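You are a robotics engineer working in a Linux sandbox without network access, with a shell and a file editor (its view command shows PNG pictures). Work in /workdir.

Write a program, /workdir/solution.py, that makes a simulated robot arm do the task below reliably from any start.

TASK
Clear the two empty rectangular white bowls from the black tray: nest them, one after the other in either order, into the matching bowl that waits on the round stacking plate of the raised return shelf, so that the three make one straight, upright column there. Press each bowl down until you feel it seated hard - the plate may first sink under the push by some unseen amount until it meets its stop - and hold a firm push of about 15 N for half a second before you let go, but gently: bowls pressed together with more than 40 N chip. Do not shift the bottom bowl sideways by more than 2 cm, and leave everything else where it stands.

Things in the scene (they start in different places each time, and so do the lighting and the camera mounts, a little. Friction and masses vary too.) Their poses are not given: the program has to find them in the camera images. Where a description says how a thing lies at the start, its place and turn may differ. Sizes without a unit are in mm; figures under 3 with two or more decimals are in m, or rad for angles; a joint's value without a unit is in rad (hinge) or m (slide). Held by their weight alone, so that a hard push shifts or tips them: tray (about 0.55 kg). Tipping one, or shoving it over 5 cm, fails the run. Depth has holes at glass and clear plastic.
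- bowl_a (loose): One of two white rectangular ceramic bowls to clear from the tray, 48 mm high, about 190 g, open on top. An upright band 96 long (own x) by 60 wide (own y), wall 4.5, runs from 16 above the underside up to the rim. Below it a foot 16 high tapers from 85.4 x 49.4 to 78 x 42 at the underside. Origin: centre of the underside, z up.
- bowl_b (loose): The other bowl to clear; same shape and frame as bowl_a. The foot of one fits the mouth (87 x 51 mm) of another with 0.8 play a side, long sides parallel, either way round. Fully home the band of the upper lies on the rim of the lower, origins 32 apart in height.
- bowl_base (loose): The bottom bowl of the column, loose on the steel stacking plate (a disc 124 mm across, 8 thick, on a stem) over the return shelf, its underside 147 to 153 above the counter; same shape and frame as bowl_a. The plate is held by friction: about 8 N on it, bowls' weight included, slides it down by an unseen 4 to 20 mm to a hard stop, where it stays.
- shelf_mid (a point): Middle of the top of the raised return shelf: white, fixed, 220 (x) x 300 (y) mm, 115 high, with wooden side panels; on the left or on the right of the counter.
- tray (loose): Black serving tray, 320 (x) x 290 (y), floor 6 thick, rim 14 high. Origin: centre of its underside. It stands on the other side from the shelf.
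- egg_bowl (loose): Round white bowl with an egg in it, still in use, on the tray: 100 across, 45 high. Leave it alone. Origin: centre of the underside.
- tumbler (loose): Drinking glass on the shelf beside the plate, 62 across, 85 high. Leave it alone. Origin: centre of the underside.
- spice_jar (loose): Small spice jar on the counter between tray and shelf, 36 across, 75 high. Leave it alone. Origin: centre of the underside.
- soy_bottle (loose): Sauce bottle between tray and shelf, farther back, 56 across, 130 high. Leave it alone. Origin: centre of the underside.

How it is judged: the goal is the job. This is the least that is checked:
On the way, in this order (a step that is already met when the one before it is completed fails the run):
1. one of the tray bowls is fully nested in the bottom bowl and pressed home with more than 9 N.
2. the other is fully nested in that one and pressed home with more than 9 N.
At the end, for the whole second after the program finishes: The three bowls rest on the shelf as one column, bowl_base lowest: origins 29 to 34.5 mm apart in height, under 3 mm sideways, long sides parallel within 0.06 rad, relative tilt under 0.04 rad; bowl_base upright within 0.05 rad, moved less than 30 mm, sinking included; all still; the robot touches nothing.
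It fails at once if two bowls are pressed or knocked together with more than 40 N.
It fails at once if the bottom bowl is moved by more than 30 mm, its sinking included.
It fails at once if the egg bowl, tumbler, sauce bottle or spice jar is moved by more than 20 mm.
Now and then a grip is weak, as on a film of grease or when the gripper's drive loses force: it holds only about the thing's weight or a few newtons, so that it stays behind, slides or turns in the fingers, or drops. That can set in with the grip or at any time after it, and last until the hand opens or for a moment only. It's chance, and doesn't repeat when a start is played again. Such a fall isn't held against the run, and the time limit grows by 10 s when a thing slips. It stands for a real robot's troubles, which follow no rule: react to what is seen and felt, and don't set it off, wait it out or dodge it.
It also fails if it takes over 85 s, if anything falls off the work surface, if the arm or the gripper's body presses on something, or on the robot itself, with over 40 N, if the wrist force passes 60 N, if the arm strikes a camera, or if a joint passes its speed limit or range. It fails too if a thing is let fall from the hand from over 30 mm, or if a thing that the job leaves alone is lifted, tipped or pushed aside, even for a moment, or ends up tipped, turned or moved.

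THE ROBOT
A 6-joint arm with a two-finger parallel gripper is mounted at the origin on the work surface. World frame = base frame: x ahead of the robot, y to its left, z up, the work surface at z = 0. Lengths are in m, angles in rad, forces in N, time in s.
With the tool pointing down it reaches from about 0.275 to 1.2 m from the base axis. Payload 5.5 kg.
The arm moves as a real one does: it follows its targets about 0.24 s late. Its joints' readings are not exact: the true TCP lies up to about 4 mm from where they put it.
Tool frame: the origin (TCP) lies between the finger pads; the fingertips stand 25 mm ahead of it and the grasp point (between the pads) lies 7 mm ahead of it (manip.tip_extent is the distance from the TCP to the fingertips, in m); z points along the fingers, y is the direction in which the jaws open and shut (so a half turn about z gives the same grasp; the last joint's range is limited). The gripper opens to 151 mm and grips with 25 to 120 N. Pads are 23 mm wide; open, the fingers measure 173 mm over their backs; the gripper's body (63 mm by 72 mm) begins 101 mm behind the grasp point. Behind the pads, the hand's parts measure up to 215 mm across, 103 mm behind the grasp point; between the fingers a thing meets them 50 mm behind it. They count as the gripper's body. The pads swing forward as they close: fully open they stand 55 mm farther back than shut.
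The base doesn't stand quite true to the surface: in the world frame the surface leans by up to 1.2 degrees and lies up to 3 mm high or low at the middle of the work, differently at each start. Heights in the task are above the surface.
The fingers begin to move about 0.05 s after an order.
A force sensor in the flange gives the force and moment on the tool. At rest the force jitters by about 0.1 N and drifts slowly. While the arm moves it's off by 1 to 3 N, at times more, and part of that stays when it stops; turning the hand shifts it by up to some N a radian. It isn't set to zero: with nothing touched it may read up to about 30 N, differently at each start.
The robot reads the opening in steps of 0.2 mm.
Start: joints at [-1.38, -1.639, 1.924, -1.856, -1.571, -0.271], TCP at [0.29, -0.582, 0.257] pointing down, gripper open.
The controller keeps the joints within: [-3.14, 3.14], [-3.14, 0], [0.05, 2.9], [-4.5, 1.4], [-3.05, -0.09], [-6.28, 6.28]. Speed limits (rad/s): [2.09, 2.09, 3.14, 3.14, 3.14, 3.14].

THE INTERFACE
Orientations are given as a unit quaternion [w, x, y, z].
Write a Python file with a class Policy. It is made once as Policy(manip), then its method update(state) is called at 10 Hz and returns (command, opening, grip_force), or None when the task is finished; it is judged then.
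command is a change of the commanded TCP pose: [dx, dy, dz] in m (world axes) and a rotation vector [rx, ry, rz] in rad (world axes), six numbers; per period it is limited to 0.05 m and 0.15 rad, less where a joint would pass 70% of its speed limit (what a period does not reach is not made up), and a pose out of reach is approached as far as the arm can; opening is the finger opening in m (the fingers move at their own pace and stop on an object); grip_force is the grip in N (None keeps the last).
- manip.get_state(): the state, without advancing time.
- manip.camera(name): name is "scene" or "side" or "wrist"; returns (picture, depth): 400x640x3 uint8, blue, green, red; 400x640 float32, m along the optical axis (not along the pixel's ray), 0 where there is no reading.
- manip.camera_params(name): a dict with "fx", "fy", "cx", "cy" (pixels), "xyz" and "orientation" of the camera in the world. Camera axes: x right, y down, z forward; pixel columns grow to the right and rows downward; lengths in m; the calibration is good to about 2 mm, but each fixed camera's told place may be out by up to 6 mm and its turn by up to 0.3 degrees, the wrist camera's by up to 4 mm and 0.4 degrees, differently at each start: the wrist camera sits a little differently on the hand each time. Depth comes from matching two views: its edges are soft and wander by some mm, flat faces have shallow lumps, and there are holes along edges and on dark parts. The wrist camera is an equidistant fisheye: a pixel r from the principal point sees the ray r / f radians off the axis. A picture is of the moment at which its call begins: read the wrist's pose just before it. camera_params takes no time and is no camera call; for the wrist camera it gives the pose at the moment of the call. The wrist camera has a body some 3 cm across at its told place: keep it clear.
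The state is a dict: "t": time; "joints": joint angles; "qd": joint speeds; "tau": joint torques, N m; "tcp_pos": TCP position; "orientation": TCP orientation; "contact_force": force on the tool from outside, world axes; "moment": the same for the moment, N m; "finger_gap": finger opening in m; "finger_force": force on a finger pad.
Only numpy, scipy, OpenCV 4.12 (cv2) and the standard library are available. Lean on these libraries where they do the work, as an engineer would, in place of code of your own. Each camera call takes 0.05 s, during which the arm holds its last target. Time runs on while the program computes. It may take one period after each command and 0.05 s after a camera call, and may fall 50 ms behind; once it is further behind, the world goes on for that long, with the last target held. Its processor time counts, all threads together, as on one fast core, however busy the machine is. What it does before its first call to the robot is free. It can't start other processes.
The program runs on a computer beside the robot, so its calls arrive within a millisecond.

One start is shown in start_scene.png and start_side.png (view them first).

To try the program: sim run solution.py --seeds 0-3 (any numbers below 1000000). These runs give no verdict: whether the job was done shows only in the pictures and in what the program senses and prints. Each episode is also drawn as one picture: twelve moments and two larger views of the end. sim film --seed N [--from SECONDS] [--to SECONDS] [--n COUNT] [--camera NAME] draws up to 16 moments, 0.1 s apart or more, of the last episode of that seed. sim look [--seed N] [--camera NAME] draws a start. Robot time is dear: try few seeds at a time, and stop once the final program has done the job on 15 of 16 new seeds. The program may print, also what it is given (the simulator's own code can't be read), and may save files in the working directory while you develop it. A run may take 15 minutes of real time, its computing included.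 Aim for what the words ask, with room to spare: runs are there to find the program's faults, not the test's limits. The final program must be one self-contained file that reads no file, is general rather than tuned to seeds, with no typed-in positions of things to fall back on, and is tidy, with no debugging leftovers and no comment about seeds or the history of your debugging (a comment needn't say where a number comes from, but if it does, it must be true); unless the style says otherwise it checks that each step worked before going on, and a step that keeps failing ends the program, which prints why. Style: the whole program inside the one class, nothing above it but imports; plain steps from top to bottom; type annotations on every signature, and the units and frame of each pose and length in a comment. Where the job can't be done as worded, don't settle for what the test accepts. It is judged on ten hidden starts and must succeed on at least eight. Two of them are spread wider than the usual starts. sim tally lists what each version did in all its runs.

View /workdir/start_scene.png

View /workdir/start_side.png

```bash
cd /workdir; ls -la; sim --help; sim run --help; sim look --help; sim film --help; nproc; python3 -V
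```

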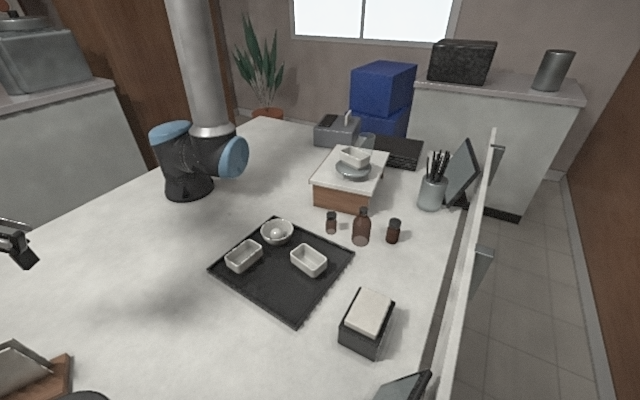

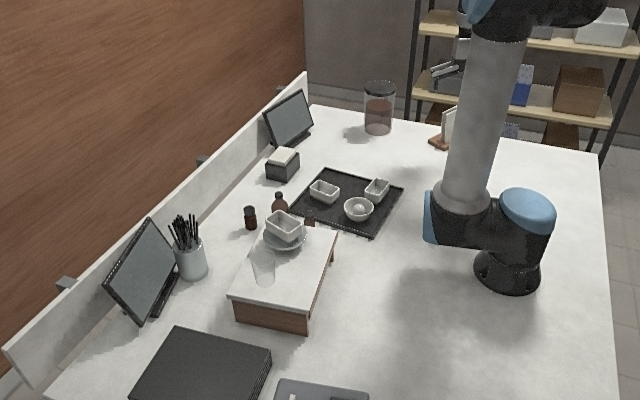

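```text
total 696
drwxr-xr-x  3 agent agent   4096 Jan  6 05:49 .
drwxr-xr-x 23 root  root    4096 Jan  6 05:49 ..
drwxr-xr-x  2 agent agent   4096 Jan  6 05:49 pics
-rw-r--r--  1 agent agent 337355 Jan  1  1970 start_scene.png
-rw-r--r--  1 agent agent 358336 Jan  1  1970 start_side.png
usage: sim [-h] {run,look,film,tally} ...

positional arguments:
  {run,look,film,tally}

options:
  -h, --help            show this help message and exit
usage: sim run [-h] [--seeds SEEDS] [--film] program

positional arguments:
  program

options:
  -h, --help     show this help message and exit
  --seeds SEEDS
  --film
usage: sim look [-h] [--seed SEED] [--camera CAMERA]

options:
  -h, --help       show this help message and exit
  --seed SEED
  --camera CAMERA
usage: sim film [-h] [--seed SEED] [--from START] [--to STOP] [--n N]
                [--camera CAMERA]

options:
  -h, --help       show this help message and exit
  --seed SEED
  --from START
  --to STOP
  --n N
  --camera CAMERA
4
Python 3.13.15
```

```bash
cd /workdir; mkdir -p d; cat > probe.py <<'E'
import numpy as np, pickle, time, os
class Policy:
    def __init__(s, m):
        s.m=m
        print([a for a in dir(m) if not a.startswith('_')], m.tip_extent)
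    def update(s, st):
        o={'st':st}
        for c in ('scene','side','wrist'):
            p=s.m.camera_params(c); o[c]=(s.m.camera(c),p); print(c,p)
        print(st)
        n=len([f for f in os.listdir('d') if f.startswith('s')])
        pickle.dump(o,open(f'd/s{n}.pkl','wb'))
        return None
E
sim run probe.py --seeds 0-5; ls d pics; python3 -c "import matplotlib; print(1)"
```

```text
seed 0: ran (1.45 s)
  peaks (forces smoothed over 0.04 s; joint_speed as a share of its limit): {'wrist_N': 0.06, 'joint_speed': 0.0}
  printed:
    ['MotionError', 'camera', 'camera_params', 'get_state', 'tip_extent'] 0.025
    scene {'fx': 287.31640930438095, 'fy': 287.31640930438095, 'cx': 314.9115476539848, 'cy': 205.86601329276226, 'xyz': array([ 0.92187664, -0.6076793 ,  0.6389446 ]), 'orientation': array([-0.43093092,  0.85973078,  0.24651784, -0.11996034])}
    side {'fx': 471.15579937470295, 'fy': 471.15579937470295, 'cx': 325.44296121468494, 'cy': 195.73474179167425, 'xyz': array([0.12302444, 1.06322385, 1.03256157]), 'orientation': array([ 0.08057018, -0.17971111,  0.88204603, -0.42802707])}
    wrist {'fx': 360.2053397607447, 'fy': 360.2053397607447, 'cx': 320.99055943551076, 'cy': 200.3963282067597, 'xyz': array([ 0.33653201, -0.6504869 ,  0.45422841]), 'orientation': array([-0.03460475, -0.22604761,  0.96210711,  0.14850894])}
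    {'t': 0.0, 'joints': array([-1.38002487, -1.63871362,  1.92424746, -1.85629064, -1.57079954,
           -0.27106446]), 'qd': array([ 1.26633844e-04, -2.15850233e-04, -7.35165819e-04,  2.47528123e-05,
           -8.37250199e-04, -8.12157714e-05]), 'tau': array([-3.91546781e-01, -3.90509887e+01, -4.73625584e+01, -4.61180874e+00,
           -1.06124860e-02,  2.03636355e-02]), 'tcp_pos': array([ 0.28959226, -0.58191034,  0.25698658]), 'orientation': array([-1.34357639e-05,  8.50174227e-01, -5.26501456e-01, -1.45840646e-05]), 'contact_force': array([  4.35270252,   8.08053803, -13.51669765]), 'moment': array([ 0.25156843, -0.02018671,  0.06952331]), 'finger_force': 0.0, 'finger_gap': 0.150776}
seed 1: ran (1.45 s)
  peaks (forces smoothed over 0.04 s; joint_speed as a share of its limit): {'wrist_N': 0.06, 'joint_speed': 0.0}
  printed:
    ['MotionError', 'camera', 'camera_params', 'get_state', 'tip_extent'] 0.025
    scene {'fx': 287.31640930438095, 'fy': 287.31640930438095, 'cx': 314.9115476539848, 'cy': 205.86601329276226, 'xyz': array([ 0.93439948, -0.62128492,  0.59903113]), 'orientation': array([-0.45044452,  0.85167164,  0.23498803, -0.12859151])}
    side {'fx': 471.15579937470295, 'fy': 471.15579937470295, 'cx': 325.44296121468494, 'cy': 195.73474179167425, 'xyz': array([0.13938096, 1.09011379, 1.03789163]), 'orientation': array([ 0.08002064, -0.16415455,  0.88501072, -0.42825928])}
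    wrist {'fx': 360.2053397607447, 'fy': 360.2053397607447, 'cx': 320.99055943551076, 'cy': 200.3963282067597, 'xyz': array([ 0.33653555, -0.65048568,  0.45423011]), 'orientation': array([-0.03460475, -0.22604763,  0.9621071 ,  0.14850894])}
    {'t': 0.0, 'joints': array([-1.37999484, -1.6386861 ,  1.9242055 , -1.85632063, -1.57079118,
           -0.27098513]), 'qd': array([-3.77412936e-04, -3.59476060e-05, -3.31600977e-04,  2.49541638e-04,
            1.34805975e-03,  3.23111807e-04]), 'tau': array([  0.65806868, -39.85187605, -47.19466846,  -4.57572261,
             0.10286299,   0.04726994]), 'tcp_pos': array([ 0.2896196 , -0.5819362 ,  0.25700097]), 'orientation': array([ 5.44553589e-08,  8.50161249e-01, -5.26522412e-01,  3.55127428e-06]), 'contact_force': array([ 1.12448913, -7.90686778, -3.4909527 ]), 'moment': array([ 0.02227636,  0.00783378, -0.00198286]), 'finger_force': 0.0, 'finger_gap': 0.150776}
seed 2: ran (1.45 s)
  peaks (forces smoothed over 0.04 s; joint_speed as a share of its limit): {'wrist_N': 0.03, 'joint_speed': 0.0}
  printed:
    ['MotionError', 'camera', 'camera_params', 'get_state', 'tip_extent'] 0.025
    scene {'fx': 287.31640930438095, 'fy': 287.31640930438095, 'cx': 314.9115476539848, 'cy': 205.86601329276226, 'xyz': array([ 0.93875206, -0.60304545,  0.62134516]), 'orientation': array([-0.42865018,  0.85975884,  0.24608539, -0.12851359])}
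    side {'fx': 471.15579937470295, 'fy': 471.15579937470295, 'cx': 325.44296121468494, 'cy': 195.73474179167425, 'xyz': array([0.11478513, 1.07819787, 1.06695169]), 'orientation': array([ 0.08770683, -0.17603758,  0.88430949, -0.42345604])}
    wrist {'fx': 360.2053397607447, 'fy': 360.2053397607447, 'cx': 320.99055943551076, 'cy': 200.3963282067597, 'xyz': array([ 0.33654311, -0.65047814,  0.45422951]), 'orientation': array([-0.03460479, -0.22604756,  0.96210711,  0.14850897])}
    {'t': 0.0, 'joints': array([-1.37995434, -1.63868506,  1.92422491, -1.85629343, -1.57082371,
           -0.27096098]), 'qd': array([-5.77654781e-05, -1.18562735e-04, -1.66356177e-04,  5.11911622e-04,
            3.74008440e-06, -2.68302434e-04]), 'tau': array([-6.30844382e-01, -3.89982209e+01, -4.73933915e+01, -4.61878524e+00,
           -1.96507069e-02, -3.64445450e-02]), 'tcp_pos': array([ 0.28962731, -0.58190665,  0.25698409]), 'orientation': array([-6.41795396e-06,  8.50165554e-01, -5.26515460e-01, -2.45548791e-05]), 'contact_force': array([ -0.3279915 ,  -2.8457325 , -11.65380945]), 'moment': array([ 0.08627592, -0.16887995,  0.03960383]), 'finger_force': 0.0, 'finger_gap': 0.150776}
seed 3: ran (1.45 s)
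  peaks (forces smoothed over 0.04 s; joint_speed as a share of its limit): {'wrist_N': 0.03, 'joint_speed': 0.0}
  printed:
    ['MotionError', 'camera', 'camera_params', 'get_state', 'tip_extent'] 0.025
    scene {'fx': 287.31640930438095, 'fy': 287.31640930438095, 'cx': 314.9115476539848, 'cy': 205.86601329276226, 'xyz': array([ 0.92766327, -0.61344271,  0.63175909]), 'orientation': array([-0.42693888,  0.86037989,  0.25273168, -0.11660333])}
    side {'fx': 471.15579937470295, 'fy': 471.15579937470295, 'cx': 325.44296121468494, 'cy': 195.73474179167425, 'xyz': array([0.08204418, 1.09265604, 1.01324884]), 'orientation': array([ 0.09175238, -0.16870398,  0.87576533, -0.44289452])}
    wrist {'fx': 360.2053397607447, 'fy': 360.2053397607447, 'cx': 320.99055943551076, 'cy': 200.3963282067597, 'xyz': array([ 0.33653587, -0.65048507,  0.45422995]), 'orientation': array([-0.0346048 , -0.22604764,  0.96210711,  0.14850886])}
    {'t': 0.0, 'joints': array([-1.37998349, -1.63869042,  1.92419484, -1.85629686, -1.57075069,
           -0.27100081]), 'qd': array([-3.45473839e-04,  3.21313337e-04,  1.56916779e-04,  5.44899339e-05,
            5.83733768e-05, -2.90959389e-04]), 'tau': array([-8.73916705e-01, -3.99953658e+01, -4.72245588e+01, -4.52683384e+00,
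           -4.12127838e-02, -7.11613078e-03]), 'tcp_pos': array([ 0.28964043, -0.58192657,  0.25700794]), 'orientation': array([-1.69055058e-05,  8.50168364e-01, -5.26510923e-01,  1.54499045e-05]), 'contact_force': array([3.87591511, 0.12657981, 0.63964024]), 'moment': array([-0.00781334, -0.05019805,  0.03453116]), 'finger_force': 0.0, 'finger_gap': 0.150776}
seed 4: ran (1.45 s)
  peaks (forces smoothed over 0.04 s; joint_speed as a share of its limit): {'wrist_N': 0.04, 'joint_speed': 0.0}
  printed:
    ['MotionError', 'camera', 'camera_params', 'get_state', 'tip_extent'] 0.025
    scene {'fx': 287.31640930438095, 'fy': 287.31640930438095, 'cx': 314.9115476539848, 'cy': 205.86601329276226, 'xyz': array([ 0.94516416, -0.58250407,  0.63022373]), 'orientation': array([-0.43608443,  0.85309504,  0.24950508, -0.14073538])}
    side {'fx': 471.15579937470295, 'fy': 471.15579937470295, 'cx': 325.44296121468494, 'cy': 195.73474179167425, 'xyz': array([0.15020258, 1.0655387 , 1.05077049]), 'orientation': array([ 0.06971204, -0.16518839,  0.88675931, -0.42604103])}
    wrist {'fx': 360.2053397607447, 'fy': 360.2053397607447, 'cx': 320.99055943551076, 'cy': 200.3963282067597, 'xyz': array([ 0.33653422, -0.65048727,  0.4542305 ]), 'orientation': array([-0.03460473, -0.22604761,  0.96210711,  0.14850894])}
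    {'t': 0.0, 'joints': array([-1.37998774, -1.63868487,  1.92421635, -1.85627285, -1.57078485,
           -0.27100299]), 'qd': array([ 1.42853573e-04,  3.64851284e-04, -3.37549611e-04, -1.11238367e-04,
           -1.17982952e-04,  6.76113038e-05]), 'tau': array([ 5.77149151e-01, -4.02142715e+01, -4.71850358e+01, -4.55435112e+00,
           -7.85361499e-03, -2.77566238e-02]), 'tcp_pos': array([ 0.28962158, -0.5819105 ,  0.25698722]), 'orientation': array([-2.40836449e-05,  8.50167821e-01, -5.26511799e-01, -1.44175219e-05]), 'contact_force': array([-9.80750507, -0.9496046 , -2.89228632]), 'moment': array([-0.04378368,  0.26759729,  0.06944272]), 'finger_force': 0.0, 'finger_gap': 0.150776}
seed 5: ran (1.45 s)
  peaks (forces smoothed over 0.04 s; joint_speed as a share of its limit): {'wrist_N': 0.03, 'joint_speed': 0.0}
  printed:
    ['MotionError', 'camera', 'camera_params', 'get_state', 'tip_extent'] 0.025
    scene {'fx': 287.31640930438095, 'fy': 287.31640930438095, 'cx': 314.9115476539848, 'cy': 205.86601329276226, 'xyz': array([ 0.92820688, -0.6234412 ,  0.61739593]), 'orientation': array([-0.44539339,  0.85368889,  0.24486889, -0.11348667])}
    side {'fx': 471.15579937470295, 'fy': 471.15579937470295, 'cx': 325.44296121468494, 'cy': 195.73474179167425, 'xyz': array([0.10565381, 1.06768466, 1.05554949]), 'orientation': array([ 0.09328293, -0.16065322,  0.8852788 , -0.42634527])}
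    wrist {'fx': 360.2053397607447, 'fy': 360.2053397607447, 'cx': 320.99055943551076, 'cy': 200.3963282067597, 'xyz': array([ 0.33654108, -0.65047899,  0.45422863]), 'orientation': array([-0.0346048 , -0.22604748,  0.96210714,  0.14850892])}
    {'t': 0.0, 'joints': array([-1.37998123, -1.63871668,  1.92420855, -1.85634255, -1.57077908,
           -0.27104049]), 'qd': array([ 2.85172720e-04,  6.85091576e-04, -3.53038108e-04, -3.82245806e-04,
            3.02471209e-04,  6.83537206e-05]), 'tau': array([-6.44225178e-01, -3.87957421e+01, -4.75160402e+01, -4.58762499e+00,
           -6.87722369e-02,  2.37004320e-02]), 'tcp_pos': array([ 0.28963278, -0.58193558,  0.25702072]), 'orientation': array([ 1.41214913e-05,  8.50179406e-01, -5.26493093e-01,  2.47690759e-05]), 'contact_force': array([ 1.73038531, -9.46113729, -1.89286369]), 'moment': array([-0.65473347, -0.07160066, -0.24664665]), 'finger_force': 0.0, 'finger_gap': 0.150776}
6 run
d:
s0.pkl
s1.pkl
s2.pkl
s3.pkl
s4.pkl
s5.pkl

pics:
Traceback (most recent call last):
  File "<string>", line 1, in <module>
    import matplotlib; print(1)
    ^^^^^^^^^^^^^^^^^
ModuleNotFoundError: No module named 'matplotlib'
```

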